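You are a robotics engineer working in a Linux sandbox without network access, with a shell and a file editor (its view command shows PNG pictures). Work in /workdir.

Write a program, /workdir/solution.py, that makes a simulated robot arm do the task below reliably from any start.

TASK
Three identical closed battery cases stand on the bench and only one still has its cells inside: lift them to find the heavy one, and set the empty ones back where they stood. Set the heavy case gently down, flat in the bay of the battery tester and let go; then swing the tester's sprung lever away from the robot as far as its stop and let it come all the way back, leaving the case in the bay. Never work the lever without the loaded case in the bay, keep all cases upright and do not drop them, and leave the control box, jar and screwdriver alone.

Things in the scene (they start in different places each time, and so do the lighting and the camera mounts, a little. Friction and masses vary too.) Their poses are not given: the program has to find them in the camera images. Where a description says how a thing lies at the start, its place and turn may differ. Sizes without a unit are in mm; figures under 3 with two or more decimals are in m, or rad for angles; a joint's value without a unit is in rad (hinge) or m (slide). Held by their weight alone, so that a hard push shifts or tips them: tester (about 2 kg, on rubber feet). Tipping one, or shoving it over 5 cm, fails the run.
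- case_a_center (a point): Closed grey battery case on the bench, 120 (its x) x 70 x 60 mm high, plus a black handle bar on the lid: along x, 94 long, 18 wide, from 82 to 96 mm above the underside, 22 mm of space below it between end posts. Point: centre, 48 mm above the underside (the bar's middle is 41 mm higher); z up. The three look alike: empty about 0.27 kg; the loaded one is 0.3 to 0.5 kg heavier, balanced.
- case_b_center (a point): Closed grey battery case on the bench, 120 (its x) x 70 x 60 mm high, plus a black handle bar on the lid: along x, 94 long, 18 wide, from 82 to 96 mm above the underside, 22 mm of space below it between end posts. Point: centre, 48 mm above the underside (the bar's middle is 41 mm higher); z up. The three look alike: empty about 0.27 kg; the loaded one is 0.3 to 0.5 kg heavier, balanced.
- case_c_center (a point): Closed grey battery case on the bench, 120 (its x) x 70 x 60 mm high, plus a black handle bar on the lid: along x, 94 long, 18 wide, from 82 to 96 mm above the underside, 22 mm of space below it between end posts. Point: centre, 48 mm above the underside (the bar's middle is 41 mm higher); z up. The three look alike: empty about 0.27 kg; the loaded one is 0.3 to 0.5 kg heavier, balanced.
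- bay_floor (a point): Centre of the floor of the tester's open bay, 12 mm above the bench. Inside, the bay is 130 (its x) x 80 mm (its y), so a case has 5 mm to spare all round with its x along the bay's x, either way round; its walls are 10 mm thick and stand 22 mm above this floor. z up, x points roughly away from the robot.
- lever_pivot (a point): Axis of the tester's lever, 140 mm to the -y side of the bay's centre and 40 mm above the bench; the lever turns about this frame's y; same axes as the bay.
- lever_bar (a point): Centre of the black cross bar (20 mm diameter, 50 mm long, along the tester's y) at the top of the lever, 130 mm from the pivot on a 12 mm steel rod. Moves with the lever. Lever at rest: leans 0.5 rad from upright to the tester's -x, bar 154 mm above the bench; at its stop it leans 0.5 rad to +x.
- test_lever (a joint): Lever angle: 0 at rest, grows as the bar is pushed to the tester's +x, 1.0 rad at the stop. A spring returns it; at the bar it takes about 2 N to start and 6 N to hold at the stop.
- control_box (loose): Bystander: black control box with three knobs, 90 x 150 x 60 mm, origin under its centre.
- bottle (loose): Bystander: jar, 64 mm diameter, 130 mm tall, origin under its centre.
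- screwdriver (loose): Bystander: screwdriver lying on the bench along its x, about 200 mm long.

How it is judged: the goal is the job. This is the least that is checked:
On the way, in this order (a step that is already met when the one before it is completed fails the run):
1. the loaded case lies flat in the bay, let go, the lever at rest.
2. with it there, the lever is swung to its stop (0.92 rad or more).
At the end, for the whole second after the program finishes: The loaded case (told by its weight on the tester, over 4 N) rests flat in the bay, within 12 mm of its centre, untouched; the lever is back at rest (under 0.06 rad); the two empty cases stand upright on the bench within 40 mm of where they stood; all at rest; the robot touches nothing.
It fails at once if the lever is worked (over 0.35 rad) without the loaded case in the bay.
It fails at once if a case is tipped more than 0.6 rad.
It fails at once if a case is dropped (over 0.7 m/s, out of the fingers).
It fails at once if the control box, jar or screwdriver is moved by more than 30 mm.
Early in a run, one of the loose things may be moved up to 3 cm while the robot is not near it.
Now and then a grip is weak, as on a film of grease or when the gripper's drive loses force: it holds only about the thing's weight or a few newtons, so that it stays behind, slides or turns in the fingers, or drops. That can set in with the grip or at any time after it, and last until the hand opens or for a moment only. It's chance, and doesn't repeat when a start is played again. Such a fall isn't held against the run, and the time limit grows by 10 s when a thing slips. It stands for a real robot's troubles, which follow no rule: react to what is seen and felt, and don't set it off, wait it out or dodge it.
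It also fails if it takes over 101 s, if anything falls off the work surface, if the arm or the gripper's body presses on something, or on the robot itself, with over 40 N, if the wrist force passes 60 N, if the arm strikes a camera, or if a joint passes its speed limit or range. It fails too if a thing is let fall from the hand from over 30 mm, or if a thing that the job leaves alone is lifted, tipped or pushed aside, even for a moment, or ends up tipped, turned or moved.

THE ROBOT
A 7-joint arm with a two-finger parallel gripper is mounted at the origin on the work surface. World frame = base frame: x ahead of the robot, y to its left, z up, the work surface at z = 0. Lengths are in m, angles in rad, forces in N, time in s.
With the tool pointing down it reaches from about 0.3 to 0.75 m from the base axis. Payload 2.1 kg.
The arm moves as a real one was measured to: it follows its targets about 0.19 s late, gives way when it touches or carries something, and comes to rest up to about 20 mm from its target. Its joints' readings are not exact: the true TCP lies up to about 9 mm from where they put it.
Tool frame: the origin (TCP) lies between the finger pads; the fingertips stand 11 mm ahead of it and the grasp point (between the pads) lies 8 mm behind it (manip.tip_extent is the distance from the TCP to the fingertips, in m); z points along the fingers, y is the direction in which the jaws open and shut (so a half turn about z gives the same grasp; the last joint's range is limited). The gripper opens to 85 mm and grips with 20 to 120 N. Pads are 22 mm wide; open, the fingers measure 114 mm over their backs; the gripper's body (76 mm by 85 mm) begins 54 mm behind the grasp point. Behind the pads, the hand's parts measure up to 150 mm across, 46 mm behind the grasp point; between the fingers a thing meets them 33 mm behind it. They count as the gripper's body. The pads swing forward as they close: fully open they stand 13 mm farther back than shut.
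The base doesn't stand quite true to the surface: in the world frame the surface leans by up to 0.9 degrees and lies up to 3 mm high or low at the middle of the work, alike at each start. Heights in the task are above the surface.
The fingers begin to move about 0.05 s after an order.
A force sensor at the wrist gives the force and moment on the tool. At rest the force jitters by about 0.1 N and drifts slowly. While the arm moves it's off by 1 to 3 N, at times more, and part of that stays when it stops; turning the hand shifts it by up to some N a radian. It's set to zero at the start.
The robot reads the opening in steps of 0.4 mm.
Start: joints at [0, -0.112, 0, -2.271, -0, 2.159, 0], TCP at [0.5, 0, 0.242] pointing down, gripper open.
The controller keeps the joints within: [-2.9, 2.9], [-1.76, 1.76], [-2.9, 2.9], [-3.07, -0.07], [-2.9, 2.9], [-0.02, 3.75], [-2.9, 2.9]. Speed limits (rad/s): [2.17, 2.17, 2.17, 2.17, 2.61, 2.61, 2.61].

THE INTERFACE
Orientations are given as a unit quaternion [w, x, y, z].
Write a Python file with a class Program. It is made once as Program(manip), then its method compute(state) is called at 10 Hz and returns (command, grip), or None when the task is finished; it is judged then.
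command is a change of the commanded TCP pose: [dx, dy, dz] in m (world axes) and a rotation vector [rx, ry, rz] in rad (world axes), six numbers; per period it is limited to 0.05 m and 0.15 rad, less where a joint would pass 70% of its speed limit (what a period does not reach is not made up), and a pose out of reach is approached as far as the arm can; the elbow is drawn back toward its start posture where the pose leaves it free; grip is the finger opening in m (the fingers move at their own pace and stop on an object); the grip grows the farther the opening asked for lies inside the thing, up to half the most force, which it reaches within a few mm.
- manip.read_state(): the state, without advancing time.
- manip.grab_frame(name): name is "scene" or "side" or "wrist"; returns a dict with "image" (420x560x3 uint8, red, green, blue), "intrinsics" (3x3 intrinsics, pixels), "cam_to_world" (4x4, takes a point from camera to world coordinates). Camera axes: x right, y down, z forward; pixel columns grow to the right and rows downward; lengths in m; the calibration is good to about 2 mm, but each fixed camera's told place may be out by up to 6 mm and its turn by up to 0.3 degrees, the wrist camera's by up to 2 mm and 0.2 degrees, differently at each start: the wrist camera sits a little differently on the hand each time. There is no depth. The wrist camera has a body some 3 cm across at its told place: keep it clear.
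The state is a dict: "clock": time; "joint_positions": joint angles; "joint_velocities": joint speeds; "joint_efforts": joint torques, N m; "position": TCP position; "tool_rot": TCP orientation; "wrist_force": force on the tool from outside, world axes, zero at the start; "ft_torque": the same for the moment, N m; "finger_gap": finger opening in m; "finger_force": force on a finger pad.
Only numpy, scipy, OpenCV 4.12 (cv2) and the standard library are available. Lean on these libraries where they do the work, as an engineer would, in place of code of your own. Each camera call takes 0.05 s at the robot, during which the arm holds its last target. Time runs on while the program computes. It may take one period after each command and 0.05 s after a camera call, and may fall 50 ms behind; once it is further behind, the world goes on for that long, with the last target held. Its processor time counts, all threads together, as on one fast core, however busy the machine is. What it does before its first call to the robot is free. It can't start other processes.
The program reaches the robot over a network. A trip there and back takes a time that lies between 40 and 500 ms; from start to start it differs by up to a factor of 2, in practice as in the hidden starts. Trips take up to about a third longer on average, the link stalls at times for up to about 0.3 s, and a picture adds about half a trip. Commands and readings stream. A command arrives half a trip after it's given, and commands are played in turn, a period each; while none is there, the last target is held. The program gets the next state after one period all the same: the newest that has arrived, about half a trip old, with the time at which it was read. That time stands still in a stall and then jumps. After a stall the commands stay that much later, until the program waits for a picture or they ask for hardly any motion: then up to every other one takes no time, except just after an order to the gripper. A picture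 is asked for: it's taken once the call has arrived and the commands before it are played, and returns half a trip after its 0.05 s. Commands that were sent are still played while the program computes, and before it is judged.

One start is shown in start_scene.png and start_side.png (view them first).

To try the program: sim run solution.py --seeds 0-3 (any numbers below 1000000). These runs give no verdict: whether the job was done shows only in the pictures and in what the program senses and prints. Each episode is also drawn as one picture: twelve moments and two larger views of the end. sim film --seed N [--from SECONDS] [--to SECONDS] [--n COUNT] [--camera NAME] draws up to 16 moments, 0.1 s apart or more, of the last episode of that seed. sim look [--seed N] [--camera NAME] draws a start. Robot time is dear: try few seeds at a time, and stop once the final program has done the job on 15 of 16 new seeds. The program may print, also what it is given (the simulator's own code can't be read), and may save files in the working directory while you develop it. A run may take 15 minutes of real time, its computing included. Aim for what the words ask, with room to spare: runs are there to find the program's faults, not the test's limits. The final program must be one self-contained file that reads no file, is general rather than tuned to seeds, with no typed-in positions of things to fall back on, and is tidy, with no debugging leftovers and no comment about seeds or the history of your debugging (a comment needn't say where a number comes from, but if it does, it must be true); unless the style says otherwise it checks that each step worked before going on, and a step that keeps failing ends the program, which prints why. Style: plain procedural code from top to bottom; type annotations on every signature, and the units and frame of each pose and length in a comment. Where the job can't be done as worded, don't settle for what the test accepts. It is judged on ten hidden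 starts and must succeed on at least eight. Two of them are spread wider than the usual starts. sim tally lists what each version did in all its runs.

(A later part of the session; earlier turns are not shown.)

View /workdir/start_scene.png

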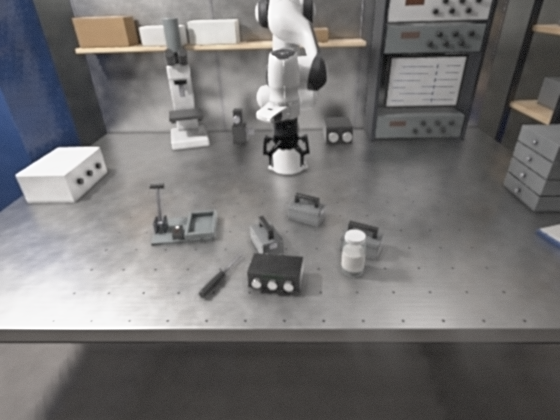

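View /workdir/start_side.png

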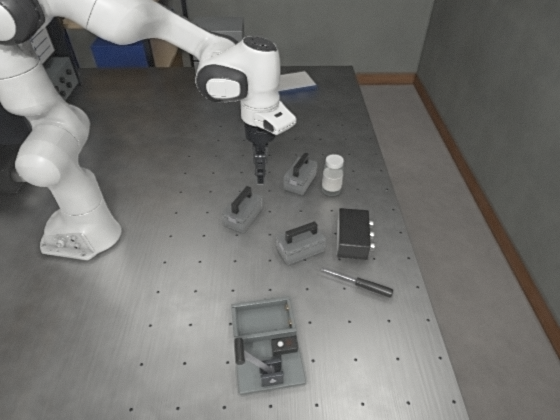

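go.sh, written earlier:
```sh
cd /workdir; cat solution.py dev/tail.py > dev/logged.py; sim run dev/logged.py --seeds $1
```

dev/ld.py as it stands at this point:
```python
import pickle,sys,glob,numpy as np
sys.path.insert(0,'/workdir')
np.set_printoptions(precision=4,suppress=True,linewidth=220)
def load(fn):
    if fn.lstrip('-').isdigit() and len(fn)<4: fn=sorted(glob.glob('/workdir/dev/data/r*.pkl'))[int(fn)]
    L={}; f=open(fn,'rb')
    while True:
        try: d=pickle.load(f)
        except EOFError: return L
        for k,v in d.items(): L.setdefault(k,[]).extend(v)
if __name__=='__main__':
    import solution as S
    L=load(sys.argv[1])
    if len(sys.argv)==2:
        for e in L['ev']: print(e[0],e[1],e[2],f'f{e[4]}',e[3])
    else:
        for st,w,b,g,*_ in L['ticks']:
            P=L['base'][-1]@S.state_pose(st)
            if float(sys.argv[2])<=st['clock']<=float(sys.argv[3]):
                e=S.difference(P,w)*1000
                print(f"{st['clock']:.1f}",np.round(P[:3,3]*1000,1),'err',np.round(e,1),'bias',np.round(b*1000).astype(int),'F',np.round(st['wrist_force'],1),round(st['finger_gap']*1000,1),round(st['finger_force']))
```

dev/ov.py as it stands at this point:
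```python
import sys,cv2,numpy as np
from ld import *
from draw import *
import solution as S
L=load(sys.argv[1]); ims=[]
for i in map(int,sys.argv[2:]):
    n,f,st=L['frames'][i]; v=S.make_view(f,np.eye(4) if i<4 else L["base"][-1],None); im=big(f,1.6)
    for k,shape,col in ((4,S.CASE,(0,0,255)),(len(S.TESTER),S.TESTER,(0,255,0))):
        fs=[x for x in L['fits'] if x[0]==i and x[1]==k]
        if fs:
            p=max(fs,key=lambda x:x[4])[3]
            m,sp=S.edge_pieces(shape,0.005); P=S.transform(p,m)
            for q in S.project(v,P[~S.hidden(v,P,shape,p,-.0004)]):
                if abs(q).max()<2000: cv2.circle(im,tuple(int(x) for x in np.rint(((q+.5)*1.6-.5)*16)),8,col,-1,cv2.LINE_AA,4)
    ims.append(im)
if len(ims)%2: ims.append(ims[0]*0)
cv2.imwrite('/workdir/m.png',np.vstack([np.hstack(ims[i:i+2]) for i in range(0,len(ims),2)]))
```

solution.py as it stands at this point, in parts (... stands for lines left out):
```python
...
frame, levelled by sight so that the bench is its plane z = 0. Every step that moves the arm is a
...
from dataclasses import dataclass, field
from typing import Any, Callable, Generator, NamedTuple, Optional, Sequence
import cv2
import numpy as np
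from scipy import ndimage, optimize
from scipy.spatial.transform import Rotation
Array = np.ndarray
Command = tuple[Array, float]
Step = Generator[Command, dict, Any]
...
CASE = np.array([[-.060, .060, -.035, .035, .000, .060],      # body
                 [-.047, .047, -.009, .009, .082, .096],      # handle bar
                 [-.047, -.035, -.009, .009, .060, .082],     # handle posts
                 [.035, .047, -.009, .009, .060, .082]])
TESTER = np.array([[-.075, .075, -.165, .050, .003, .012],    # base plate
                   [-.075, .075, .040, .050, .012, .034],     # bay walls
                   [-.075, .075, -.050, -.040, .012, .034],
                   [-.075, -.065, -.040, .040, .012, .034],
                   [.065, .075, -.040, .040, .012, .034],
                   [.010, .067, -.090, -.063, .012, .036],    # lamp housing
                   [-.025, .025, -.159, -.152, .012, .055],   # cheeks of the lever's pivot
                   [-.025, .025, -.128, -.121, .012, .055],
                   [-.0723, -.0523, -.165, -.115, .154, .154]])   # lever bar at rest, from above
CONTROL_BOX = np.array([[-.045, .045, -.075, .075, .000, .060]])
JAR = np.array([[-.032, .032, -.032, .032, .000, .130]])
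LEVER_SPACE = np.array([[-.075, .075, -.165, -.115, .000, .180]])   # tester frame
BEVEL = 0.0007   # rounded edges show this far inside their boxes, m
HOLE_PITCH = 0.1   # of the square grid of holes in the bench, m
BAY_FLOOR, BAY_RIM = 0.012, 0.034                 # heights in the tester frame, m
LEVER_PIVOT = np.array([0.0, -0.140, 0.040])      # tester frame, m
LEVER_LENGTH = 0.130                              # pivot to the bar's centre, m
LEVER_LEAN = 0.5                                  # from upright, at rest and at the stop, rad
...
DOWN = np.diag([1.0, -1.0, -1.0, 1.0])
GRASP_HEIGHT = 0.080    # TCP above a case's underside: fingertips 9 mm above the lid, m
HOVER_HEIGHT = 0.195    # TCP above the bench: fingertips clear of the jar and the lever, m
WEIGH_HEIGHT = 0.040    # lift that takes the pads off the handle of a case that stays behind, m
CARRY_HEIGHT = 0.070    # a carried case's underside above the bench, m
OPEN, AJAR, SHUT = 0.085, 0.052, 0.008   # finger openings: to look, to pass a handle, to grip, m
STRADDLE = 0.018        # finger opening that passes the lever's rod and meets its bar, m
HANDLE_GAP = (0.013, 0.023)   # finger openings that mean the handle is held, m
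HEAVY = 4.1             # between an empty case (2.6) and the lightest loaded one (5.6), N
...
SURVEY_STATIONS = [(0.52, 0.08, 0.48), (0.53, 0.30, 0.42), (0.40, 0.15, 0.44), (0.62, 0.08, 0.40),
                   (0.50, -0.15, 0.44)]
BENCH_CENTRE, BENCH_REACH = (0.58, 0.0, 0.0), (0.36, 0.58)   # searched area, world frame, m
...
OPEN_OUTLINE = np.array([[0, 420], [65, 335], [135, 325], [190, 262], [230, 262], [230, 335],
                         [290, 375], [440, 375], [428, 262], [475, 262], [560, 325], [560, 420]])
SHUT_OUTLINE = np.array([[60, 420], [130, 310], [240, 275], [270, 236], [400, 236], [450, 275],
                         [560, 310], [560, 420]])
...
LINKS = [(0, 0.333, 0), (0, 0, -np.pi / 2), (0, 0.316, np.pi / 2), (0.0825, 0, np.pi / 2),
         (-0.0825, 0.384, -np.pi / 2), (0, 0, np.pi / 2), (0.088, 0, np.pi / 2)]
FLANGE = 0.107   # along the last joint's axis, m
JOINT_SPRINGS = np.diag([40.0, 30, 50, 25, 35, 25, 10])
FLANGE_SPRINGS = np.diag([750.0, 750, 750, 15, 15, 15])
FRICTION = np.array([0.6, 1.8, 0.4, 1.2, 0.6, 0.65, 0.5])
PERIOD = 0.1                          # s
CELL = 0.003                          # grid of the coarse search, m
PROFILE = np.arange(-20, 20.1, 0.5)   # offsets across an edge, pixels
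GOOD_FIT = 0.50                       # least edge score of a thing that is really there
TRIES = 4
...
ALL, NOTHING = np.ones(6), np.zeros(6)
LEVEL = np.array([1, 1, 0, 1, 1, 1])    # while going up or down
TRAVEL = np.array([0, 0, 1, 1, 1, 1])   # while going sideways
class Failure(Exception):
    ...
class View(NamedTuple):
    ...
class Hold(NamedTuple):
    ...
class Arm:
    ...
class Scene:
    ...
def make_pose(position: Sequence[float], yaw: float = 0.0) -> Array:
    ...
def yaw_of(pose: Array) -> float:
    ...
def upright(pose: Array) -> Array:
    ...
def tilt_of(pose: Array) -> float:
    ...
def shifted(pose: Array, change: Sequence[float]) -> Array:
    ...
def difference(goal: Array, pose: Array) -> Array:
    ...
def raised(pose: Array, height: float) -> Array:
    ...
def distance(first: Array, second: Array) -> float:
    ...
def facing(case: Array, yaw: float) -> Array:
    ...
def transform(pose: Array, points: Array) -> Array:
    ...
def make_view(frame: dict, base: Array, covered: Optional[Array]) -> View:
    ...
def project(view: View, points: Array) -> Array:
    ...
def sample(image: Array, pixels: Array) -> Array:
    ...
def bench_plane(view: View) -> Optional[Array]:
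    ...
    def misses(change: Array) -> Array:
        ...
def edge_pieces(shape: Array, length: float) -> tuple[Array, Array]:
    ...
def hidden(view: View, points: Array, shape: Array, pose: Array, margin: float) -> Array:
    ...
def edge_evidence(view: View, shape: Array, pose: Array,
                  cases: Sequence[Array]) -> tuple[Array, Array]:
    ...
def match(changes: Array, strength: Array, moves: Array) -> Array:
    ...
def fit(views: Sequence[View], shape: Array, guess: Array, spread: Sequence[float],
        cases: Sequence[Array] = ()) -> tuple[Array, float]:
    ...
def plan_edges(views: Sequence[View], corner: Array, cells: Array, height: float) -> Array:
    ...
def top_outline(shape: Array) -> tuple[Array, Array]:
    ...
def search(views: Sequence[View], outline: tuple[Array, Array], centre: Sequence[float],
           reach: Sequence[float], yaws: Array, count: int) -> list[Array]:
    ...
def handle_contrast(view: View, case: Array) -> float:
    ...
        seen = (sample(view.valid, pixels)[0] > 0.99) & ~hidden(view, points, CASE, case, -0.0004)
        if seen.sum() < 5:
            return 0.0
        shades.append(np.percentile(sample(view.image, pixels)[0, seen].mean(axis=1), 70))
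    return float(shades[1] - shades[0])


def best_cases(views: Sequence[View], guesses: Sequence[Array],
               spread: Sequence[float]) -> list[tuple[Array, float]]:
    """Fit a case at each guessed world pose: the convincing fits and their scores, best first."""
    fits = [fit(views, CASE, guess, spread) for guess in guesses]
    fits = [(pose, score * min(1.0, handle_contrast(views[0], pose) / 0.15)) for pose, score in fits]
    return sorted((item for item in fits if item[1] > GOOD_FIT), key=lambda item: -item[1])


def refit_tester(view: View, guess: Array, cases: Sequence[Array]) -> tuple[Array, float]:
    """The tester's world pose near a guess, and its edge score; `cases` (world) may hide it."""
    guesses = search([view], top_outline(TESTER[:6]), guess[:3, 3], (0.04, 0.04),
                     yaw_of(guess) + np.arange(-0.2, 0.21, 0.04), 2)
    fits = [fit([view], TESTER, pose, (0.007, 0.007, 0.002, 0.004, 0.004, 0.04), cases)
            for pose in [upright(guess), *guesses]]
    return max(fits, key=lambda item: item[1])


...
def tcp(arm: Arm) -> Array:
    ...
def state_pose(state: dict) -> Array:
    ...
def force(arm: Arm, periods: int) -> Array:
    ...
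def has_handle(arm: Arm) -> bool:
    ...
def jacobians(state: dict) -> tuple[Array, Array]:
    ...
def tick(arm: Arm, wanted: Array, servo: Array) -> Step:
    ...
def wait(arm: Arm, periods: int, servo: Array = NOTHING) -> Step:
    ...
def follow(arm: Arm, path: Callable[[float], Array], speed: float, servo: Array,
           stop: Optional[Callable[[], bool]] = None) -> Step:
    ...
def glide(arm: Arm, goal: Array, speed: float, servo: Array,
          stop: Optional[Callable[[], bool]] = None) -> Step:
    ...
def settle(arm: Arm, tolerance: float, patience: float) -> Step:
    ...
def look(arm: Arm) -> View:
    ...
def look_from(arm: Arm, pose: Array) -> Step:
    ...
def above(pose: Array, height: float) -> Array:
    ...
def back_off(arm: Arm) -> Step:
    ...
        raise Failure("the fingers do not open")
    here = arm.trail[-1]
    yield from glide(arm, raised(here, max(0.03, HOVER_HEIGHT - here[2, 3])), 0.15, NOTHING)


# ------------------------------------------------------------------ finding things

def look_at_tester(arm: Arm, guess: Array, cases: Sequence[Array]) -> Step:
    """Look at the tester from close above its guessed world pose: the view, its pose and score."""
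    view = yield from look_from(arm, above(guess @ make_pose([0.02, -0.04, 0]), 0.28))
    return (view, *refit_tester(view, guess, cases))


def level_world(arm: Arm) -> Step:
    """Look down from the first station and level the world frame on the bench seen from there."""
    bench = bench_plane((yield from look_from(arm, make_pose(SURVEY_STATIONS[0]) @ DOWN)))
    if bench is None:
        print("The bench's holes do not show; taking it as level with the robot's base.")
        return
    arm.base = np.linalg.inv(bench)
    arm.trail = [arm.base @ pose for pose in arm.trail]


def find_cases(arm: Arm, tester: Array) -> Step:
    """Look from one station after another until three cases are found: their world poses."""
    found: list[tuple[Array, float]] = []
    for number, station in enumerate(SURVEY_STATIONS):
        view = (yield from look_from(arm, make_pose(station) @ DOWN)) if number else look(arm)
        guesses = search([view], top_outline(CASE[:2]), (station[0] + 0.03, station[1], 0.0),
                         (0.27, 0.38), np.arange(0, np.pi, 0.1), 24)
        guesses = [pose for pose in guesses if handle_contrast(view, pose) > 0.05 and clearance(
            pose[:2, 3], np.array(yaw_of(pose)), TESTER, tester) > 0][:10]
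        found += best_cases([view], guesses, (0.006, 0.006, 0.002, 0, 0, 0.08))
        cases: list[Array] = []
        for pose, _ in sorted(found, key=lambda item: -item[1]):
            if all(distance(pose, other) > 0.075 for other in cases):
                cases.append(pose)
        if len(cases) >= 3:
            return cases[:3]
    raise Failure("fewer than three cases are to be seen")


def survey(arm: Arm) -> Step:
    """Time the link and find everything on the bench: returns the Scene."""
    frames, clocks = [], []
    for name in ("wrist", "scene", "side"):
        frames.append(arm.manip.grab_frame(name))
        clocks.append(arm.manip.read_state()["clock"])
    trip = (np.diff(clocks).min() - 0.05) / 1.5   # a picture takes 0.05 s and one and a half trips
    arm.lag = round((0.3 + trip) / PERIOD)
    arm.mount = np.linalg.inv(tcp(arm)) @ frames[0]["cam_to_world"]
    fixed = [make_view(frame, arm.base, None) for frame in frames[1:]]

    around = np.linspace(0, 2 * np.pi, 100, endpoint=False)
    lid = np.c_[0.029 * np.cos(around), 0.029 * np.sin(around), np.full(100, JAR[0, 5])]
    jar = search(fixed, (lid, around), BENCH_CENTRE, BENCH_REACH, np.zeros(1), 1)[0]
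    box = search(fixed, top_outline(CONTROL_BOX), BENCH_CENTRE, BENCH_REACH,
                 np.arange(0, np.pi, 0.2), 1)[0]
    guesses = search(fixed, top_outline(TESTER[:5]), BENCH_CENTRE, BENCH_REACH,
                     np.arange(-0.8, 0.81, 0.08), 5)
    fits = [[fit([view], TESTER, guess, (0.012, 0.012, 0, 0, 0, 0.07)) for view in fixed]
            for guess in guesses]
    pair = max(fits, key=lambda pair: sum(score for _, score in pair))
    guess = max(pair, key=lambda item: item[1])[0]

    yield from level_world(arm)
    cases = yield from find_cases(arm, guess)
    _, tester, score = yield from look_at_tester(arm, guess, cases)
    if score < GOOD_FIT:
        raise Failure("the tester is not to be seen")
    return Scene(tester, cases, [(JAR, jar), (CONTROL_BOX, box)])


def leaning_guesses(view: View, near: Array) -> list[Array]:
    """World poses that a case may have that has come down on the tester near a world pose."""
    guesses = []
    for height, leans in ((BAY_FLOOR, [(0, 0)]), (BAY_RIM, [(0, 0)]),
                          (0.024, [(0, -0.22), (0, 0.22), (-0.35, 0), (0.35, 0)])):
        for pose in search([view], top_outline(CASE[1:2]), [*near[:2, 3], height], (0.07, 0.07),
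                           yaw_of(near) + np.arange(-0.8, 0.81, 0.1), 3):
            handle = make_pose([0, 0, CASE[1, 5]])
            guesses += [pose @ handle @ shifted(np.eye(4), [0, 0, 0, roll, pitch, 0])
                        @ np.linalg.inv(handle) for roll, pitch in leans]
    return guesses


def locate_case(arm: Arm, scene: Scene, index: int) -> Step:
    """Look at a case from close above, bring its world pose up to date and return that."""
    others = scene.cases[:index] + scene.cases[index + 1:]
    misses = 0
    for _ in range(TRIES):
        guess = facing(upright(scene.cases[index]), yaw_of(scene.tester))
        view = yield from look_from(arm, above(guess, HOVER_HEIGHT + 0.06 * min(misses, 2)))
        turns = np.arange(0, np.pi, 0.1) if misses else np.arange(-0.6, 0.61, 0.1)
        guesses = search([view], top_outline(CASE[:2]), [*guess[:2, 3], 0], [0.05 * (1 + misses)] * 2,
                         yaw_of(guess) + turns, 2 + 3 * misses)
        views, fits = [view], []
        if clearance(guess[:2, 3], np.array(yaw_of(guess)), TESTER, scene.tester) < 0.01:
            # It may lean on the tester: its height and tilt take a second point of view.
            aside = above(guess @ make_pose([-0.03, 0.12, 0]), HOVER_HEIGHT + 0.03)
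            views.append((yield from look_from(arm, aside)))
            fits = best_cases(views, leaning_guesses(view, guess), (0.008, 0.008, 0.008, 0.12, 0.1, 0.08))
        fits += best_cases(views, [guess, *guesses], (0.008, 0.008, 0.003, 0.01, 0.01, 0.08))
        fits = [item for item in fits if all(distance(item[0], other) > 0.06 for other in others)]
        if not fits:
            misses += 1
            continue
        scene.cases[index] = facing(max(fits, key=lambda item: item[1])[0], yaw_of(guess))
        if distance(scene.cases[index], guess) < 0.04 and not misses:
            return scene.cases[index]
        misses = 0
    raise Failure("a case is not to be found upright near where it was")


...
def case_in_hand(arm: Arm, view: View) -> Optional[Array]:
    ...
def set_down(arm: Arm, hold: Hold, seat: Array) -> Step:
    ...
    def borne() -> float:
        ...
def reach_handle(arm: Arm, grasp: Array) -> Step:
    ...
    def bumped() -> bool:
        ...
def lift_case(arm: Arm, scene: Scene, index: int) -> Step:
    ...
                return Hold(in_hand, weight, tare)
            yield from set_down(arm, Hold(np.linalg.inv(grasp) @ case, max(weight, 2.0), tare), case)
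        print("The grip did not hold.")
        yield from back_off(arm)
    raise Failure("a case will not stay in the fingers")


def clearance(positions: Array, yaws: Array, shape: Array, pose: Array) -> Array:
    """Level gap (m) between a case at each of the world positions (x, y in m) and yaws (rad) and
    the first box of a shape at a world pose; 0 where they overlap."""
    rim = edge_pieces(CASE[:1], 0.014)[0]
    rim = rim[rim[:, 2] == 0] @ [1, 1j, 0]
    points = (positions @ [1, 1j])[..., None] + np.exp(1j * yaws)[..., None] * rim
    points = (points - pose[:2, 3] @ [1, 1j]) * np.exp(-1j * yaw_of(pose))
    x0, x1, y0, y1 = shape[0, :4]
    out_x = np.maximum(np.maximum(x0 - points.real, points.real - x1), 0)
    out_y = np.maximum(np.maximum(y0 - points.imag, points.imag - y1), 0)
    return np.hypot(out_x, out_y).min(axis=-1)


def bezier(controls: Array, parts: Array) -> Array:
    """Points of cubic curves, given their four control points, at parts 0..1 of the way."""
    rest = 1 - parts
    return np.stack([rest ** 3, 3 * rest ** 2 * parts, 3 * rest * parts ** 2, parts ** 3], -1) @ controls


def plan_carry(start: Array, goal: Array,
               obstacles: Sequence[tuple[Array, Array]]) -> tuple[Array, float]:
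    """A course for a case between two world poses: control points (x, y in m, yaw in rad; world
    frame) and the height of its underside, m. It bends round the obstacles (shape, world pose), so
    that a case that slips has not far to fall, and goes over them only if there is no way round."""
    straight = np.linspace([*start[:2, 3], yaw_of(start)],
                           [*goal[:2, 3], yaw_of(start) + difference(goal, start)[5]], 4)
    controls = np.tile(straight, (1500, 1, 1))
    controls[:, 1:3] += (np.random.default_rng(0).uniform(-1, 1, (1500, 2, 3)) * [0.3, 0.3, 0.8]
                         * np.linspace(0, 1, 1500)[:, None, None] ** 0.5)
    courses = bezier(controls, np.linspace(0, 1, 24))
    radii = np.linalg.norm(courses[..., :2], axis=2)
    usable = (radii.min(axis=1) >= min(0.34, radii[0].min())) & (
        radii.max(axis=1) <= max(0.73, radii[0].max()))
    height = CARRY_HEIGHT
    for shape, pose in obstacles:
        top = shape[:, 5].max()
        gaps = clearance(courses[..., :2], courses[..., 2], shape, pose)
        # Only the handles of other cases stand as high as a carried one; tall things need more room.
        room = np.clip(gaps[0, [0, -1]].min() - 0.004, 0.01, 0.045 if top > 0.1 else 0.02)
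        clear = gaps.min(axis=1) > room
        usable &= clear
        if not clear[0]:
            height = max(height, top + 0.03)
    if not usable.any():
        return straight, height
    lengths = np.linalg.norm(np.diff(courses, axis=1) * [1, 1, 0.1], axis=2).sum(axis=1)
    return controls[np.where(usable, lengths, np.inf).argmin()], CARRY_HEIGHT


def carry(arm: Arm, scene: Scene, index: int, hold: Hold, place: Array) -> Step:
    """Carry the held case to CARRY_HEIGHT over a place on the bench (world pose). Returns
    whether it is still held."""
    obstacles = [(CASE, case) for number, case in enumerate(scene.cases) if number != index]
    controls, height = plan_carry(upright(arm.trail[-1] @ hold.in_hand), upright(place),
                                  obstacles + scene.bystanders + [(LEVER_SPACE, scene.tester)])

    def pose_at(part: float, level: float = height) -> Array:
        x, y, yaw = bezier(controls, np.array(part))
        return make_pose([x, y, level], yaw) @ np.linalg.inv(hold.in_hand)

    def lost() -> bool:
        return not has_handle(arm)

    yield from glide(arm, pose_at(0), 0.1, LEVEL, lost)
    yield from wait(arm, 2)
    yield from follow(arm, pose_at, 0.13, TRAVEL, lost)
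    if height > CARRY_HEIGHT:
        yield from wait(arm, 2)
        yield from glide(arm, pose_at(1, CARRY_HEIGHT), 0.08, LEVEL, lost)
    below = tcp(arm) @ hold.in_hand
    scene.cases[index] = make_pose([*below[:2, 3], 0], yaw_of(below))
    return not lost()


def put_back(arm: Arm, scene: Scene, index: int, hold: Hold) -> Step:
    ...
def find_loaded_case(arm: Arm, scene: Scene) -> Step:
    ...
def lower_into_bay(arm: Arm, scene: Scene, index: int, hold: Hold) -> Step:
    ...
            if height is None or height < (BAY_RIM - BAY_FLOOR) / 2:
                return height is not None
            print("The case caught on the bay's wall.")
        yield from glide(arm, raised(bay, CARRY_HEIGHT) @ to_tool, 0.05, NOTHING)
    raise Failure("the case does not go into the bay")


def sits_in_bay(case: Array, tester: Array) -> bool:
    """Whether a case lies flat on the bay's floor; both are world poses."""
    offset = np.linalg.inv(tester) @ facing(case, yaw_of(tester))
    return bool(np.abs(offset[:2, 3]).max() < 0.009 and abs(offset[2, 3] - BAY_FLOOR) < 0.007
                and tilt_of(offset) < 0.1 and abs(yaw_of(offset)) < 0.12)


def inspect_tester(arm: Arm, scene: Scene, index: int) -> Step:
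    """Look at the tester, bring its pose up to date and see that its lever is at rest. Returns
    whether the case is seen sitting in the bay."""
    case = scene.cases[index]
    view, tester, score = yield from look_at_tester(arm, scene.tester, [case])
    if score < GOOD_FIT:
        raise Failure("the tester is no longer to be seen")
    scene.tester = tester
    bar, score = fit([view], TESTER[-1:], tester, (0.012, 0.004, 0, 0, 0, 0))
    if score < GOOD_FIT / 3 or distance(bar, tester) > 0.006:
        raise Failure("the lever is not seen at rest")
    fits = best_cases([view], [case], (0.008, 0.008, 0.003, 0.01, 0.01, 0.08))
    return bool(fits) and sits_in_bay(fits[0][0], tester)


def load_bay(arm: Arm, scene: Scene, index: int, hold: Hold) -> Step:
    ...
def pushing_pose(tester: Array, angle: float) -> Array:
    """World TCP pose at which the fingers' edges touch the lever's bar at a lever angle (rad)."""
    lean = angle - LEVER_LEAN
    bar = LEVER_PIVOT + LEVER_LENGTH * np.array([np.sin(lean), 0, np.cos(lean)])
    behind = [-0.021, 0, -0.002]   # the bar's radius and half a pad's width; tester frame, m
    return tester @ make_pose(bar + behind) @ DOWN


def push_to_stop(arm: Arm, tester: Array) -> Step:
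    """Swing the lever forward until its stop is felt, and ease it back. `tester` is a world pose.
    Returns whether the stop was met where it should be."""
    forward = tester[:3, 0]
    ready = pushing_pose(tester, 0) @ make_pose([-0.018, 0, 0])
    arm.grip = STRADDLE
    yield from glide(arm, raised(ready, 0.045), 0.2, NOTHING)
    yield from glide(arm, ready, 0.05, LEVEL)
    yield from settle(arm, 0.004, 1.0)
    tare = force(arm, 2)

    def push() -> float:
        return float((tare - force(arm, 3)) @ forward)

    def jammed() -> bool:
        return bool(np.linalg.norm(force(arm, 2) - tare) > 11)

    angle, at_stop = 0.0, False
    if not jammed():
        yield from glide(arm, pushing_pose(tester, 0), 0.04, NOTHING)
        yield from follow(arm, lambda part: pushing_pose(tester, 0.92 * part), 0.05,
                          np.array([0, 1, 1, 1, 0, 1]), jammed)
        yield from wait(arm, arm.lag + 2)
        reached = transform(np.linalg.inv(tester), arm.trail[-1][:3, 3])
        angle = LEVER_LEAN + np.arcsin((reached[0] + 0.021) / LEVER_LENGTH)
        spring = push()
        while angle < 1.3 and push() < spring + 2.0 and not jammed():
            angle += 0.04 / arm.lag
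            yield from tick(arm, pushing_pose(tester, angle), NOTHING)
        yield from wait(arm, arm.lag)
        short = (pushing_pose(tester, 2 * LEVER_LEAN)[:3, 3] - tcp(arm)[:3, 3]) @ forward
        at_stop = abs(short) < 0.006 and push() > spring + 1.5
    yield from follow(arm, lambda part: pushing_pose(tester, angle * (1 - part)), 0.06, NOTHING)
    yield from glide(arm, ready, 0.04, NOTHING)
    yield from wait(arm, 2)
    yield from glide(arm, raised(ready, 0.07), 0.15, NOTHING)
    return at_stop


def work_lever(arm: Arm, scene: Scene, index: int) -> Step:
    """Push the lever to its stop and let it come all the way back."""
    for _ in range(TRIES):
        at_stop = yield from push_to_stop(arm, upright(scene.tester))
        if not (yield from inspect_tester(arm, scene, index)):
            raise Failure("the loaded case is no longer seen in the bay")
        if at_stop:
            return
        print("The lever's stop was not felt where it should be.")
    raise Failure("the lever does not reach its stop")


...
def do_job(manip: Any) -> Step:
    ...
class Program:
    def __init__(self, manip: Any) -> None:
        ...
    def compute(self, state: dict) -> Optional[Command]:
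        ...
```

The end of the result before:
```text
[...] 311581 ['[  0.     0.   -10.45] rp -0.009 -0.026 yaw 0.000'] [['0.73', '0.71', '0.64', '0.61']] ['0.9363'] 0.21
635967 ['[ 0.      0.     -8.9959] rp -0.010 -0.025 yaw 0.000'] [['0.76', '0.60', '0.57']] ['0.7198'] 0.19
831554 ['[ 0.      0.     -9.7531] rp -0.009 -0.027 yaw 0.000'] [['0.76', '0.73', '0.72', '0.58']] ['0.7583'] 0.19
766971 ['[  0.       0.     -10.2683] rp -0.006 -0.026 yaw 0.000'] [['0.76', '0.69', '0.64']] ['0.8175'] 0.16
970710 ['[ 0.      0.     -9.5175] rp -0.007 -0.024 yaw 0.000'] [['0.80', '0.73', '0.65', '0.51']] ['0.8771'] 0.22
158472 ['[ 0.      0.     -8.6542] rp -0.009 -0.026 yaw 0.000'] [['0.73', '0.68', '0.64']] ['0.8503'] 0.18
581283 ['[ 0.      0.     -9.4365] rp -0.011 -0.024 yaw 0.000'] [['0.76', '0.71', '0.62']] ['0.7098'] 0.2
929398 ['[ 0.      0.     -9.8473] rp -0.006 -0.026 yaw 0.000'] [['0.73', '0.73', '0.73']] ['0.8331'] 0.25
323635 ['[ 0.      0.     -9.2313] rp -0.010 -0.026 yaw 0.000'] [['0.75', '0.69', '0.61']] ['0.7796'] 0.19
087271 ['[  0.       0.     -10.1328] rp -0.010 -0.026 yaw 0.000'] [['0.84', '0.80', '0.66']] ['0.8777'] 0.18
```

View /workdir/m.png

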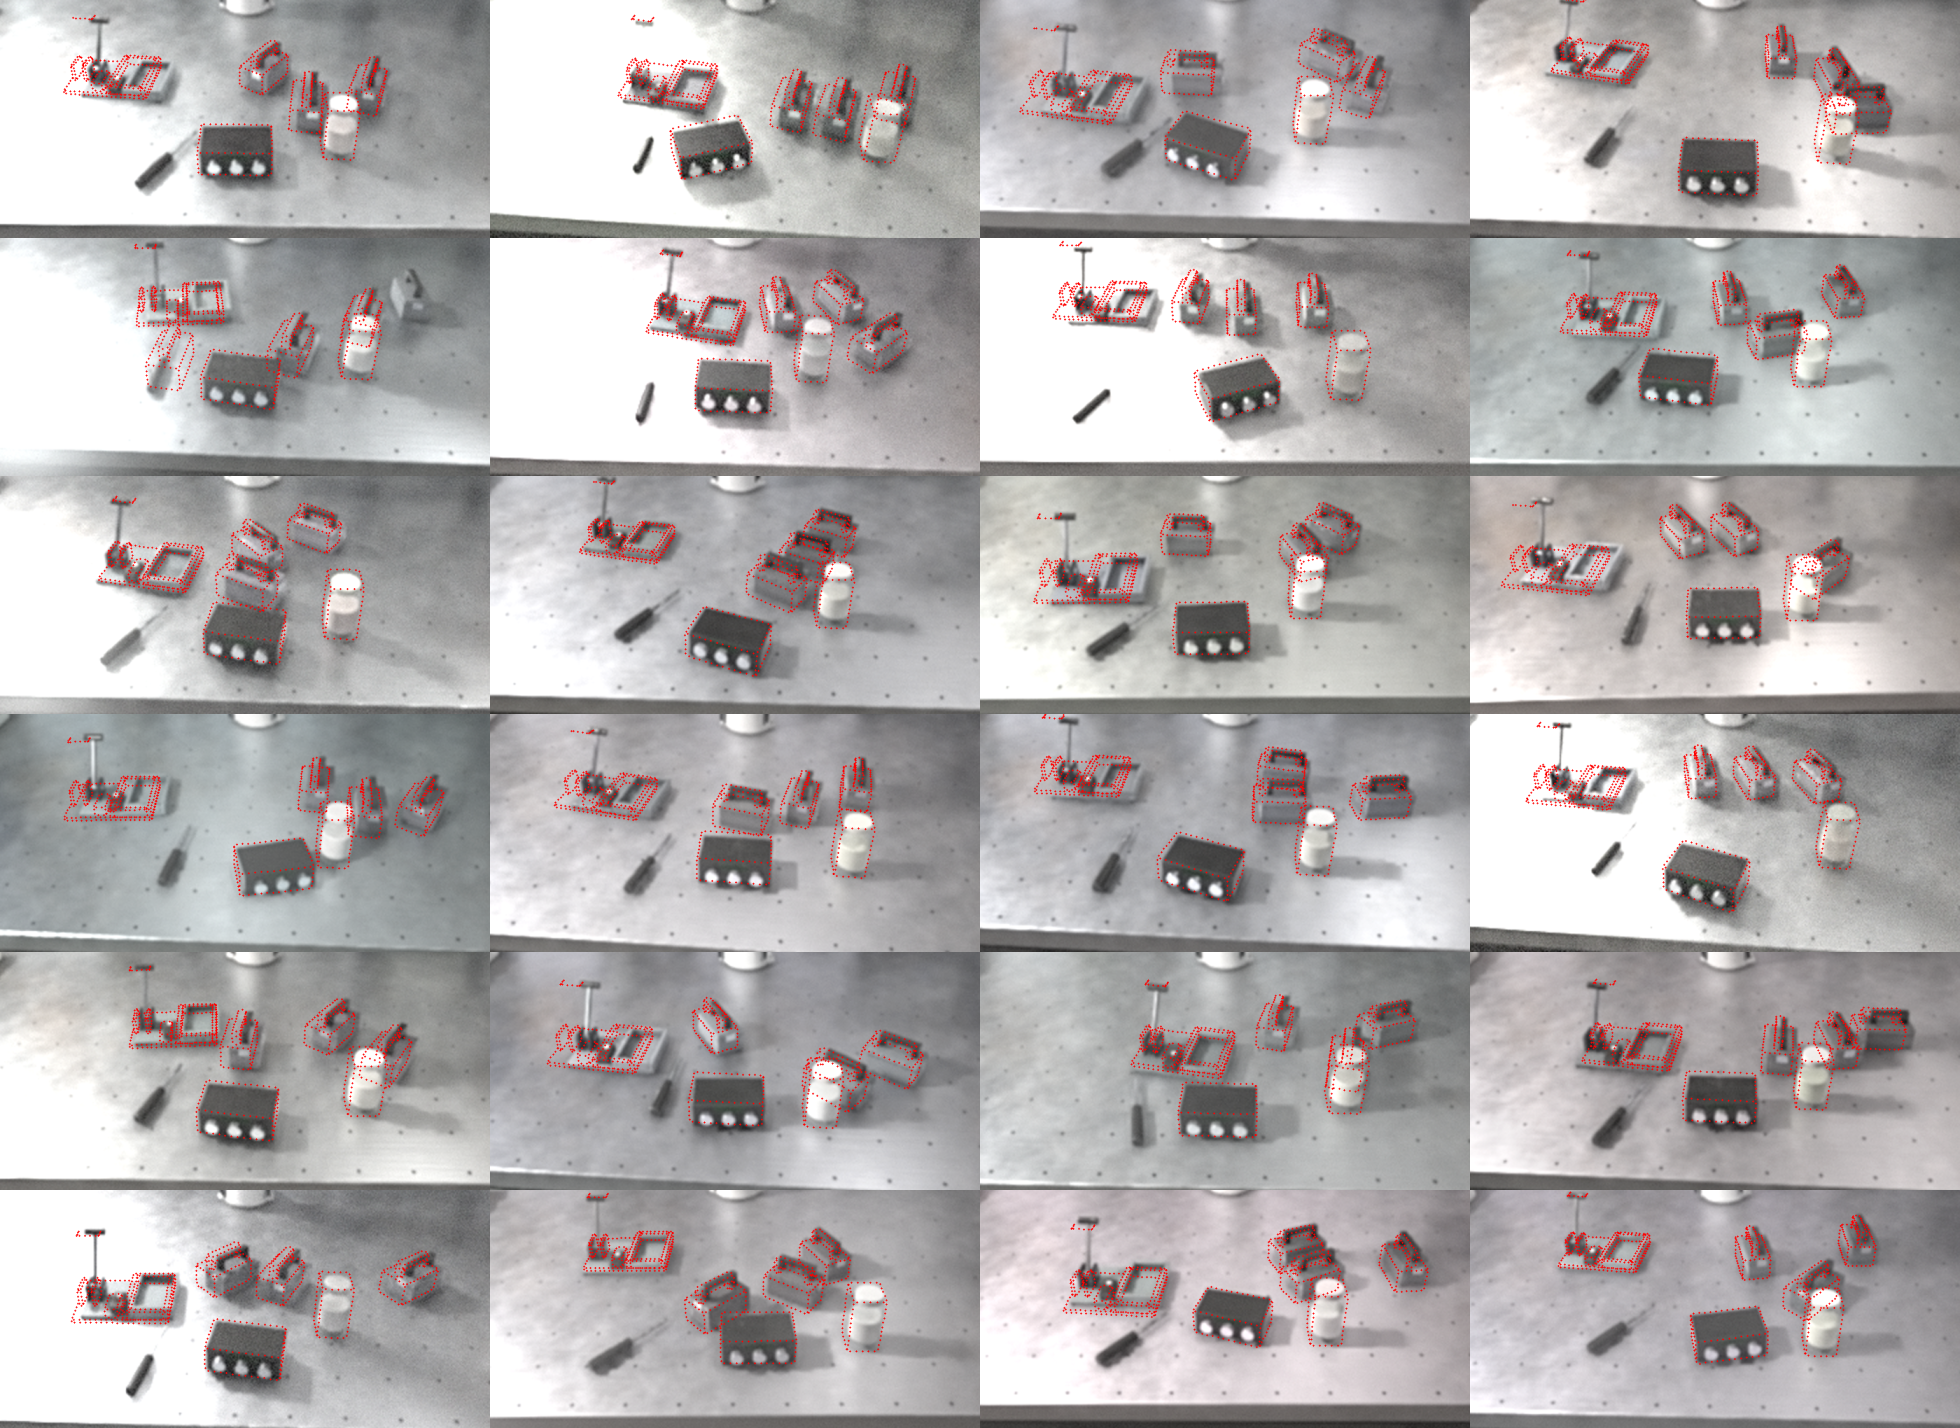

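```bash
cd /workdir/dev; cat > fp.py <<'E'
from ld import *
import solution as S, cv2
from multiprocessing import Pool
cv2.setNumThreads(1)
def run(fn):
    L=load(fn); fr=L['frames']; B=L['base'][-1]
    fixed=[S.make_view(fr[i][1],np.eye(4),None) for i in (1,2)]; v=S.make_view(fr[4][1],B,S.OPEN_OUTLINE)
    t=[f[3] for f in L['fits'] if f[1]==len(S.TESTER) and f[0]>4][0]
    gs=S.search([v],S.top_outline(S.CASE[:2]),(.55,.08,0),(.27,.38),np.arange(0,np.pi,.1),60)
    gs=[(i,p) for i,p in enumerate(gs) if S.handle_contrast(v,p)>.05 and S.clearance(p[:2,3],np.array(S.yaw_of(p)),S.TESTER,t)>0]
    r=[]
    for i,g in gs[:25]:
        p,s=S.fit([v],S.CASE,g,(.006,.006,.002,0,0,.08)); r.append((s*min(1,S.handle_contrast(v,p)/.15),p,i))
    r.sort(key=lambda x:-x[0]); keep=[]
    for x in r:
        if all(S.distance(x[1],k[1])>.075 for k in keep): keep.append(x)
    o=''
    for s,p,i in keep[:5]:
        fs=[S.fit([f],S.CASE,p,(.014,.014,0,0,0,.04)) for f in fixed]
        o+=f" | #{i:2d} {s:.2f} hc{S.handle_contrast(v,p):.2f} "+' '.join(f'{a[1]:.2f}' for a in fs)
    return o
fs=sorted(glob.glob('data/r*.pkl'))[1:]
for o in Pool(4).map(run,fs): print(o)
E
OMP_NUM_THREADS=1 OPENBLAS_NUM_THREADS=1 python3 fp.py
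```

```text
 | # 0 0.73 hc0.44 0.67 0.56 | # 1 0.70 hc0.45 0.79 0.53 | # 2 0.69 hc0.56 0.63 0.68 | #25 0.48 hc0.80 0.42 0.25 | # 6 0.46 hc0.19 0.29 0.39
 | # 3 0.68 hc0.30 0.84 0.55 | # 1 0.64 hc0.44 0.84 0.71 | # 4 0.53 hc0.19 0.93 0.59 | #43 0.38 hc0.50 0.45 0.37 | #19 0.30 hc0.13 0.20 0.27
 | # 1 0.80 hc0.51 0.67 0.67 | # 0 0.74 hc0.43 0.79 0.66 | # 7 0.42 hc0.49 0.39 0.61 | #14 0.37 hc0.24 0.31 0.35 | #30 0.35 hc0.83 0.38 0.38
 | # 0 0.89 hc0.45 0.65 0.60 | # 2 0.80 hc0.32 0.75 0.62 | # 1 0.71 hc0.38 0.67 0.82 | #24 0.47 hc0.18 0.40 0.39 | #22 0.37 hc0.22 0.34 0.33
 | # 0 0.92 hc0.40 0.63 0.51 | # 1 0.74 hc0.36 0.66 0.62 | # 2 0.73 hc0.48 0.63 0.62 | #11 0.49 hc0.72 0.51 0.45 | #30 0.39 hc0.56 0.48 0.49
 | # 1 0.78 hc0.60 0.54 0.64 | # 0 0.78 hc0.61 0.64 0.46 | # 2 0.76 hc0.41 0.63 0.42 | #10 0.44 hc0.22 0.27 0.30 | #37 0.38 hc0.28 0.48 0.31
 | # 4 0.81 hc0.46 0.60 0.62 | # 1 0.72 hc0.48 0.89 0.59 | # 2 0.67 hc0.51 0.71 0.45 | #11 0.39 hc0.67 0.35 0.32 | # 7 0.39 hc0.32 0.32 0.23
 | # 1 0.73 hc0.54 0.59 0.64 | # 0 0.64 hc0.40 0.53 0.66 | # 8 0.50 hc0.76 0.25 0.42 | # 5 0.43 hc0.25 0.41 0.52 | #23 0.39 hc0.74 0.29 0.39
 | # 0 0.71 hc0.48 0.62 0.47 | # 2 0.71 hc0.49 0.63 0.61 | # 1 0.62 hc0.37 0.73 0.57 | #22 0.40 hc0.16 0.37 0.40 | #42 0.38 hc0.58 0.30 0.38
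 | # 0 0.92 hc0.27 0.83 0.66 | # 1 0.70 hc0.40 0.79 0.65 | # 6 0.67 hc0.40 0.72 0.50 | #21 0.44 hc0.37 0.37 0.25 | #26 0.33 hc0.24 0.53 0.39
 | # 1 0.79 hc0.49 0.81 0.60 | # 0 0.79 hc0.37 0.67 0.52 | # 3 0.74 hc0.63 0.83 0.66 | #10 0.49 hc0.39 0.24 0.31 | # 9 0.48 hc0.46 0.49 0.39
 | # 0 0.86 hc0.48 0.71 0.58 | # 1 0.73 hc0.51 0.60 0.71 | # 3 0.65 hc0.55 0.67 0.71 | # 8 0.42 hc0.23 0.26 0.30 | #22 0.40 hc0.22 0.40 0.31
 | # 0 0.79 hc0.28 0.59 0.64 | # 3 0.73 hc0.44 0.56 0.74 | # 1 0.70 hc0.45 0.63 0.66 | #21 0.38 hc0.14 0.48 0.27 | #15 0.34 hc0.25 0.38 0.28
 | # 2 0.75 hc0.34 0.65 0.55 | # 3 0.71 hc0.53 0.65 0.54 | # 1 0.68 hc0.25 0.73 0.61 | #27 0.41 hc0.25 0.33 0.29 | #38 0.40 hc0.29 0.40 0.30
 | # 4 0.77 hc0.37 0.73 0.61 | # 1 0.75 hc0.48 0.69 0.77 | # 3 0.69 hc0.54 0.56 0.69 | #19 0.59 hc0.18 0.40 0.37 | #42 0.45 hc0.17 0.15 0.34
 | # 0 0.80 hc0.49 0.55 0.44 | # 1 0.79 hc0.33 0.52 0.49 | # 4 0.69 hc0.40 0.55 0.43 | #17 0.59 hc0.65 0.27 0.23 | #45 0.42 hc0.27 0.18 0.21
 | # 0 0.92 hc0.50 0.64 0.60 | # 3 0.74 hc0.66 0.73 0.64 | # 1 0.74 hc0.49 0.78 0.59 | #19 0.58 hc0.35 0.33 0.37 | #41 0.45 hc0.31 0.24 0.30
 | # 0 0.73 hc0.48 0.60 0.56 | # 2 0.71 hc0.66 0.82 0.62 | # 1 0.61 hc0.59 0.62 0.60 | #11 0.45 hc0.56 0.27 0.35 | #36 0.40 hc0.16 0.37 0.20
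 | # 0 0.77 hc0.39 0.80 0.50 | # 5 0.61 hc0.49 0.68 0.56 | # 3 0.57 hc0.52 0.72 0.59 | #13 0.44 hc0.70 0.44 0.38 | #26 0.37 hc0.83 0.37 0.32
 | # 1 0.77 hc0.41 0.63 0.59 | # 0 0.73 hc0.52 0.70 0.70 | # 2 0.72 hc0.62 0.58 0.66 | #34 0.43 hc0.35 0.32 0.29 | #43 0.36 hc0.98 0.43 0.40
 | # 2 0.77 hc0.46 0.64 0.73 | # 1 0.70 hc0.44 0.79 0.82 | # 3 0.65 hc0.63 0.57 0.82 | # 9 0.48 hc0.29 0.35 0.32 | #29 0.36 hc0.43 0.40 0.37
 | # 0 0.81 hc0.51 0.73 0.61 | # 8 0.74 hc0.60 0.72 0.63 | # 1 0.65 hc0.58 0.54 0.62 | #28 0.53 hc0.25 0.29 0.40 | #17 0.41 hc0.62 0.35 0.32
 | # 2 0.73 hc0.40 0.71 0.54 | # 1 0.69 hc0.35 0.79 0.51 | # 4 0.64 hc0.56 0.79 0.42 | #20 0.45 hc0.75 0.35 0.26 | #28 0.41 hc0.22 0.44 0.39
 | # 1 0.76 hc0.44 0.65 0.69 | # 0 0.72 hc0.44 0.86 0.65 | # 5 0.62 hc0.59 0.63 0.60 | #33 0.49 hc0.58 0.38 0.28 | #25 0.39 hc0.16 0.37 0.34
 | # 4 0.74 hc0.41 0.75 0.64 | # 1 0.73 hc0.34 0.71 0.58 | # 2 0.73 hc0.46 0.79 0.58 | #12 0.42 hc0.56 0.38 0.38 | # 5 0.39 hc0.34 0.28 0.24
 | # 1 0.75 hc0.46 0.71 0.51 | # 7 0.69 hc0.66 0.78 0.53 | # 0 0.61 hc0.52 0.81 0.57 | #11 0.43 hc0.92 0.38 0.32 | #37 0.43 hc0.51 0.43 0.44
 | # 2 0.84 hc0.30 0.68 0.52 | # 0 0.80 hc0.43 0.73 0.52 | # 4 0.67 hc0.61 0.65 0.60 | #29 0.40 hc0.15 0.39 0.46 | #12 0.36 hc0.14 0.39 0.34
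```

```bash
cd /workdir; cat > dev/p4.py <<'E'
s=open('/workdir/solution.py').read()
def rep(a,b):
    global s
    assert s.count(a)==1,(s.count(a),a)
    s=s.replace(a,b)
def between(a,b,new):
    global s
    i=s.index(a); j=s.index(b,i); s=s[:i]+new+s[j:]
between("def best_cases(","def refit_tester(",'''def best_cases(views: Sequence[View], guesses: Sequence[Array], spread: Sequence[float],
               least: float = GOOD_FIT) -> list[tuple[Array, float]]:
    """Fit a case at each guessed world pose, as `fit` does: the poses that score over `least` with
    their scores, best first. A case whose handle is not dark scores less."""
    fits = [fit(views, CASE, guess, spread) for guess in guesses]
    fits = [(pose, score * min(1.0, handle_contrast(views[0], pose) / 0.15)) for pose, score in fits]
    return sorted((item for item in fits if item[1] > least), key=lambda item: -item[1])


''')
between("def level_world(","def leaning_guesses(",'''def level_world(arm: Arm, view: View) -> None:
    """Level the world frame on the bench in a view taken while it was still the robot's base frame."""
    bench = bench_plane(view)
    if bench is None:
        print("The bench's holes do not show; taking it as level with the robot's base.")
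        return
    arm.base = np.linalg.inv(bench)
    arm.trail = [arm.base @ pose for pose in arm.trail]


def fixed_views(arm: Arm) -> list[View]:
    """Take the fixed cameras' pictures, and learn the link's delay from how long they take."""
    frames, clocks = [], [arm.manip.read_state()["clock"]]
    for name in ("scene", "side"):
        frames.append(arm.manip.grab_frame(name))
        clocks.append(arm.manip.read_state()["clock"])
    trip = (clocks[2] - clocks[1] - 0.05) / 1.5   # a picture takes 0.05 s and 1.5 trips
    arm.lag = max(4, round((0.28 + trip) / PERIOD))
    return [make_view(frame, np.eye(4), None) for frame in frames]


def find_bystanders(fixed: Sequence[View]) -> list[tuple[Array, Array]]:
    """Shapes and world poses of the bystanders tall enough to be in a carried case's way."""
    around = np.linspace(0, 2 * np.pi, 100, endpoint=False)
    lid = np.c_[0.029 * np.cos(around), 0.029 * np.sin(around), np.full(100, JAR[0, 5])]
    jar = search(fixed, (lid, around), BENCH_CENTRE, BENCH_REACH, np.zeros(1), 1)[0]
    box = search(fixed, top_outline(CONTROL_BOX), BENCH_CENTRE, BENCH_REACH,
                 np.arange(0, np.pi, 0.2), 1)[0]
    return [(JAR, jar), (CONTROL_BOX, box)]


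def spot_tester(fixed: Sequence[View]) -> Array:
    """The tester's rough world pose, from the fixed cameras."""
    guesses = search(fixed, top_outline(TESTER[:5]), BENCH_CENTRE, BENCH_REACH,
                     np.arange(-0.8, 0.81, 0.08), 6)
    fits = [[fit([view], TESTER, guess, (0.012, 0.012, 0, 0, 0, 0.07)) for view in fixed]
            for guess in guesses]
    pair = max(fits, key=lambda pair: sum(score for _, score in pair))
    return max(pair, key=lambda item: item[1])[0]


def find_cases(arm: Arm, fixed: Sequence[View], tester: Array) -> Step:
    """Look from one station after another, starting where the arm is, until three cases are found
    that the fixed cameras see too: their world poses. `tester` is a world pose."""
    found: list[tuple[Array, float]] = []
    for number, station in enumerate(SURVEY_STATIONS):
        view = (yield from look_from(arm, make_pose(station) @ DOWN)) if number else look(arm)
        if number:
            fixed = fixed_views(arm)
        guesses = search([view], top_outline(CASE[:2]), (station[0] + 0.03, station[1], 0.0),
                         (0.27, 0.38), np.arange(0, np.pi, 0.1), 30)
        guesses = [pose for pose in guesses
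                   if handle_contrast(view, pose) > 0.05 and gap_to_tester(pose, tester) > 0][:14]
        for pose, score in best_cases([view], guesses, (0.006, 0.006, 0.002, 0, 0, 0.08), 0.45):
            echoes = [fit([other], CASE, pose, (0.014, 0.014, 0, 0, 0, 0.04))[1] for other in fixed]
            found.append((pose, (score + float(np.mean(echoes))) / 2))
        cases: list[Array] = []
        for pose, score in sorted(found, key=lambda item: -item[1]):
            if score > SURE_FIT and all(distance(pose, other) > 0.075 for other in cases):
                cases.append(pose)
        if len(cases) >= 3:
            return cases[:3]
    raise Failure("fewer than three cases are to be seen")


def survey(arm: Arm) -> Step:
    """Find everything on the bench: returns the Scene."""
    arm.mount = np.linalg.inv(tcp(arm)) @ look(arm).camera
    level_world(arm, (yield from look_from(arm, make_pose(SURVEY_STATIONS[0]) @ DOWN)))
    fixed = fixed_views(arm)
    guess = spot_tester(fixed)
    cases = yield from find_cases(arm, fixed, guess)
    _, tester, score = yield from look_at_tester(arm, guess, cases)
    if score < GOOD_FIT:
        raise Failure("the tester is not to be seen")
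    return Scene(tester, cases, find_bystanders(fixed))


''')
rep("frames, clocks = [], [arm.manip.read_state()[\"clock\"]]","frames, clocks = [], []")
rep("(clocks[2] - clocks[1] - 0.05)","(clocks[1] - clocks[0] - 0.05)")
rep("clearance(guess[:2, 3], np.array(yaw_of(guess)), TESTER, scene.tester) < 0.01","gap_to_tester(guess, scene.tester) < 0.01")
i=s.index("def clearance("); j=s.index("def bezier("); c=s[i:j]; s=s[:i]+s[j:]
rep("def look_at_tester(",c+'''def gap_to_tester(case: Array, tester: Array) -> float:
    """Level gap between a case and the tester, both world poses, m."""
    return float(clearance(case[:2, 3], np.array(yaw_of(case)), TESTER, tester))


def look_at_tester(''')
rep("TRIES = 4","SURE_FIT = 0.54                       # the same, over three cameras, to count a case as found\nTRIES = 4")
open('/workdir/solution.py','w').write(s)
E
python3 dev/p4.py; sed -i 's/if i<4 else L/if i<2 or n!="wrist" else L/' dev/ov.py
cat > dev/sum.py <<'E'
from ld import *
import solution as S
for fn in sorted(glob.glob('/workdir/dev/data/r*.pkl'))[int(sys.argv[1]):]:
    L=load(fn); ev=L['ev']; g=lambda n:[e for e in ev if e[2]==n]
    P=lambda t:S.make_pose(np.array(t[t.index('[')+1:t.index(']')].split(),float)/1000,float(t.split('yaw')[1].split('|')[0]))
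    o=[]
    if g('sits_in_bay'):
        d=np.linalg.inv(P(g('refit_tester')[-1][3]))@P(g('best_cases')[-1][3]); o=np.round(d[:3,3]*1000,1)
    tk=L['ticks']; stop=''
    for e in g('push_to_stop'):
        T=P([x for x in g('refit_tester') if x[1]<=e[0]+.01][-1][3]); seg=[t for t in tk if e[0]+2<t[0]['clock']<e[1]]
        X=np.array([(np.linalg.inv(T)@L['base'][-1]@S.state_pose(t[0]))[:3,3] for t in seg]); k=X[:,0].argmax()
        stop+=f" stop {np.round((X[k]-[.0413,-.14,.152])*1000,1)} F{max(np.linalg.norm(t[0]['wrist_force']) for t in seg):.0f}"
    cl=np.array([t[0]['clock'] for t in tk])
    print(fn[-10:-4],f"{cl[-1]:.0f}s",'inbay',o,stop,'down',[e[3] for e in g('set_down')],'h',[e[3][-6:] for e in g('plan_carry')],'tester',[e[3][-6:-2] for e in g('refit_tester')],'unsettled',sum(e[3]=='False' for e in g('settle')),
      'minloc',min(float(e[3].split('|')[1]) if e[3] else 0 for e in g('best_cases')),'bar',[round(f[4],2) for f in L['fits'] if f[1]==1])
E
sh dev/go.sh 100-107 | grep -v "drawn\|printed"; python3 dev/sum.py -8
```

```text
seed 100: ran (39.97 s, 2.01 s of it while the program computed)
  peaks (forces smoothed over 0.04 s; joint_speed as a share of its limit): {'wrist_N': 12.01, 'joint_speed': 0.36}
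    /workdir/dev/data/r1799219389441467168.pkl
    Case 1 weighs 6.8 N.
    Done: the loaded case is in the bay and has been tested.
seed 101: ran (63.21 s, 2.45 s of it while the program computed)
  peaks (forces smoothed over 0.04 s; joint_speed as a share of its limit): {'wrist_N': 11.11, 'joint_speed': 0.58}
    /workdir/dev/data/r1799219389570030300.pkl
    Case 3 weighs 2.8 N.
    Case 2 weighs 2.9 N.
    Case 1 weighs 6.3 N.
    Done: the loaded case is in the bay and has been tested.
seed 102: ran (40.32 s, 2.43 s of it while the program computed)
  peaks (forces smoothed over 0.04 s; joint_speed as a share of its limit): {'wrist_N': 13.24, 'joint_speed': 0.38}
    /workdir/dev/data/r1799219389732191631.pkl
    Case 1 weighs 7.5 N.
    Done: the loaded case is in the bay and has been tested.
seed 103: ran (47.13 s, 2.57 s of it while the program computed)
  peaks (forces smoothed over 0.04 s; joint_speed as a share of its limit): {'wrist_N': 11.36, 'joint_speed': 0.36}
    /workdir/dev/data/r1799219389578017820.pkl
    Case 3 weighs 6.4 N.
    Done: the loaded case is in the bay and has been tested.
seed 104: ran (62.96 s, 2.47 s of it while the program computed)
  peaks (forces smoothed over 0.04 s; joint_speed as a share of its limit): {'wrist_N': 11.44, 'joint_speed': 0.66}
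    /workdir/dev/data/r1799219488593791848.pkl
    Case 2 weighs 2.7 N.
    Case 1 weighs 2.6 N.
    Case 3 weighs 7.1 N.
    Done: the loaded case is in the bay and has been tested.
seed 105: ran (61.08 s, 2.57 s of it while the program computed)
  peaks (forces smoothed over 0.04 s; joint_speed as a share of its limit): {'wrist_N': 12.8, 'joint_speed': 0.38}
    /workdir/dev/data/r1799219491187893233.pkl
    Case 1 weighs 2.8 N.
    Case 2 weighs 2.8 N.
    Case 3 weighs 6.7 N.
    Done: the loaded case is in the bay and has been tested.
seed 106: ran (38.98 s, 2.51 s of it while the program computed)
  peaks (forces smoothed over 0.04 s; joint_speed as a share of its limit): {'wrist_N': 10.99, 'joint_speed': 0.34}
    /workdir/dev/data/r1799219500474130420.pkl
    Case 3 weighs 6.3 N.
    Done: the loaded case is in the bay and has been tested.
seed 107: ran (37.78 s, 2.77 s of it while the program computed)
  peaks (forces smoothed over 0.04 s; joint_speed as a share of its limit): {'wrist_N': 11.21, 'joint_speed': 0.56}
    /workdir/dev/data/r1799219533258512286.pkl
    Case 3 weighs 6.1 N.
    Done: the loaded case is in the bay and has been tested.
8 run
467168 38s inbay [ 0.5 -1.  12.6]  stop [-0.9 -6.8 -2.5] F12 down ['0.0015'] h ['0.0700'] tester ['0.76', '0.74', '0.73', '0.74'] unsettled 1 minloc 0.6775 bar [0.58, 0.59]
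030300 62s inbay [-0.2 -0.6 13.4]  stop [ 0.3 -4.2 -4.6] F11 down ['-0.0001', '0.0004', '0.0010'] h ['0.1260'] tester ['0.87', '0.76', '0.81', '0.80'] unsettled 0 minloc 0.7427 bar [0.72, 0.71]
017820 45s inbay [ 0.9 -1.4 12.7]  stop [ 2.  -1.6 -5.9] F11 down ['-0.0000'] h ['0.0900'] tester ['0.70', '0.62', '0.68', '0.68'] unsettled 0 minloc 0.6604 bar [0.65, 0.65]
191631 39s inbay [ 0.8 -1.7 12.2]  stop [ 0.3 -5.3 -2.2] F13 down ['-0.0002'] h ['0.0700'] tester ['0.85', '0.85', '0.79', '0.81'] unsettled 0 minloc 0.7297 bar [0.66, 0.67]
791848 61s inbay [ 2.3  0.  13.3]  stop [-0.2 -3.7 -2.4] F12 down ['0.0020', '0.0009', '0.0000'] h ['0.0700'] tester ['0.82', '0.72', '0.75', '0.74'] unsettled 0 minloc 0.7427 bar [0.74, 0.74]
893233 59s inbay [ 0.2  1.  13.9]  stop [ 0.8 -4.9 -4.2] F13 down ['-0.0002', '0.0135', '0.0037'] h ['0.0700'] tester ['0.81', '0.71', '0.78', '0.78'] unsettled 0 minloc 0.7372 bar [0.7, 0.72]
130420 37s inbay [-0.7 -1.6 13.2]  stop [ 1.6 -2.2 -4.1] F12 down ['-0.0009'] h ['0.0700'] tester ['0.58', '0.56', '0.66', '0.67'] unsettled 0 minloc 0.6406 bar [0.61, 0.62]
512286 36s inbay [ 0.6 -2.9 12.7]  stop [ 1.5 -2.5 -4.2] F11 down ['-0.0006'] h ['0.0700'] tester ['0.85', '0.81', '0.81', '0.80'] unsettled 0 minloc 0.7232 bar [0.61, 0.61]
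```

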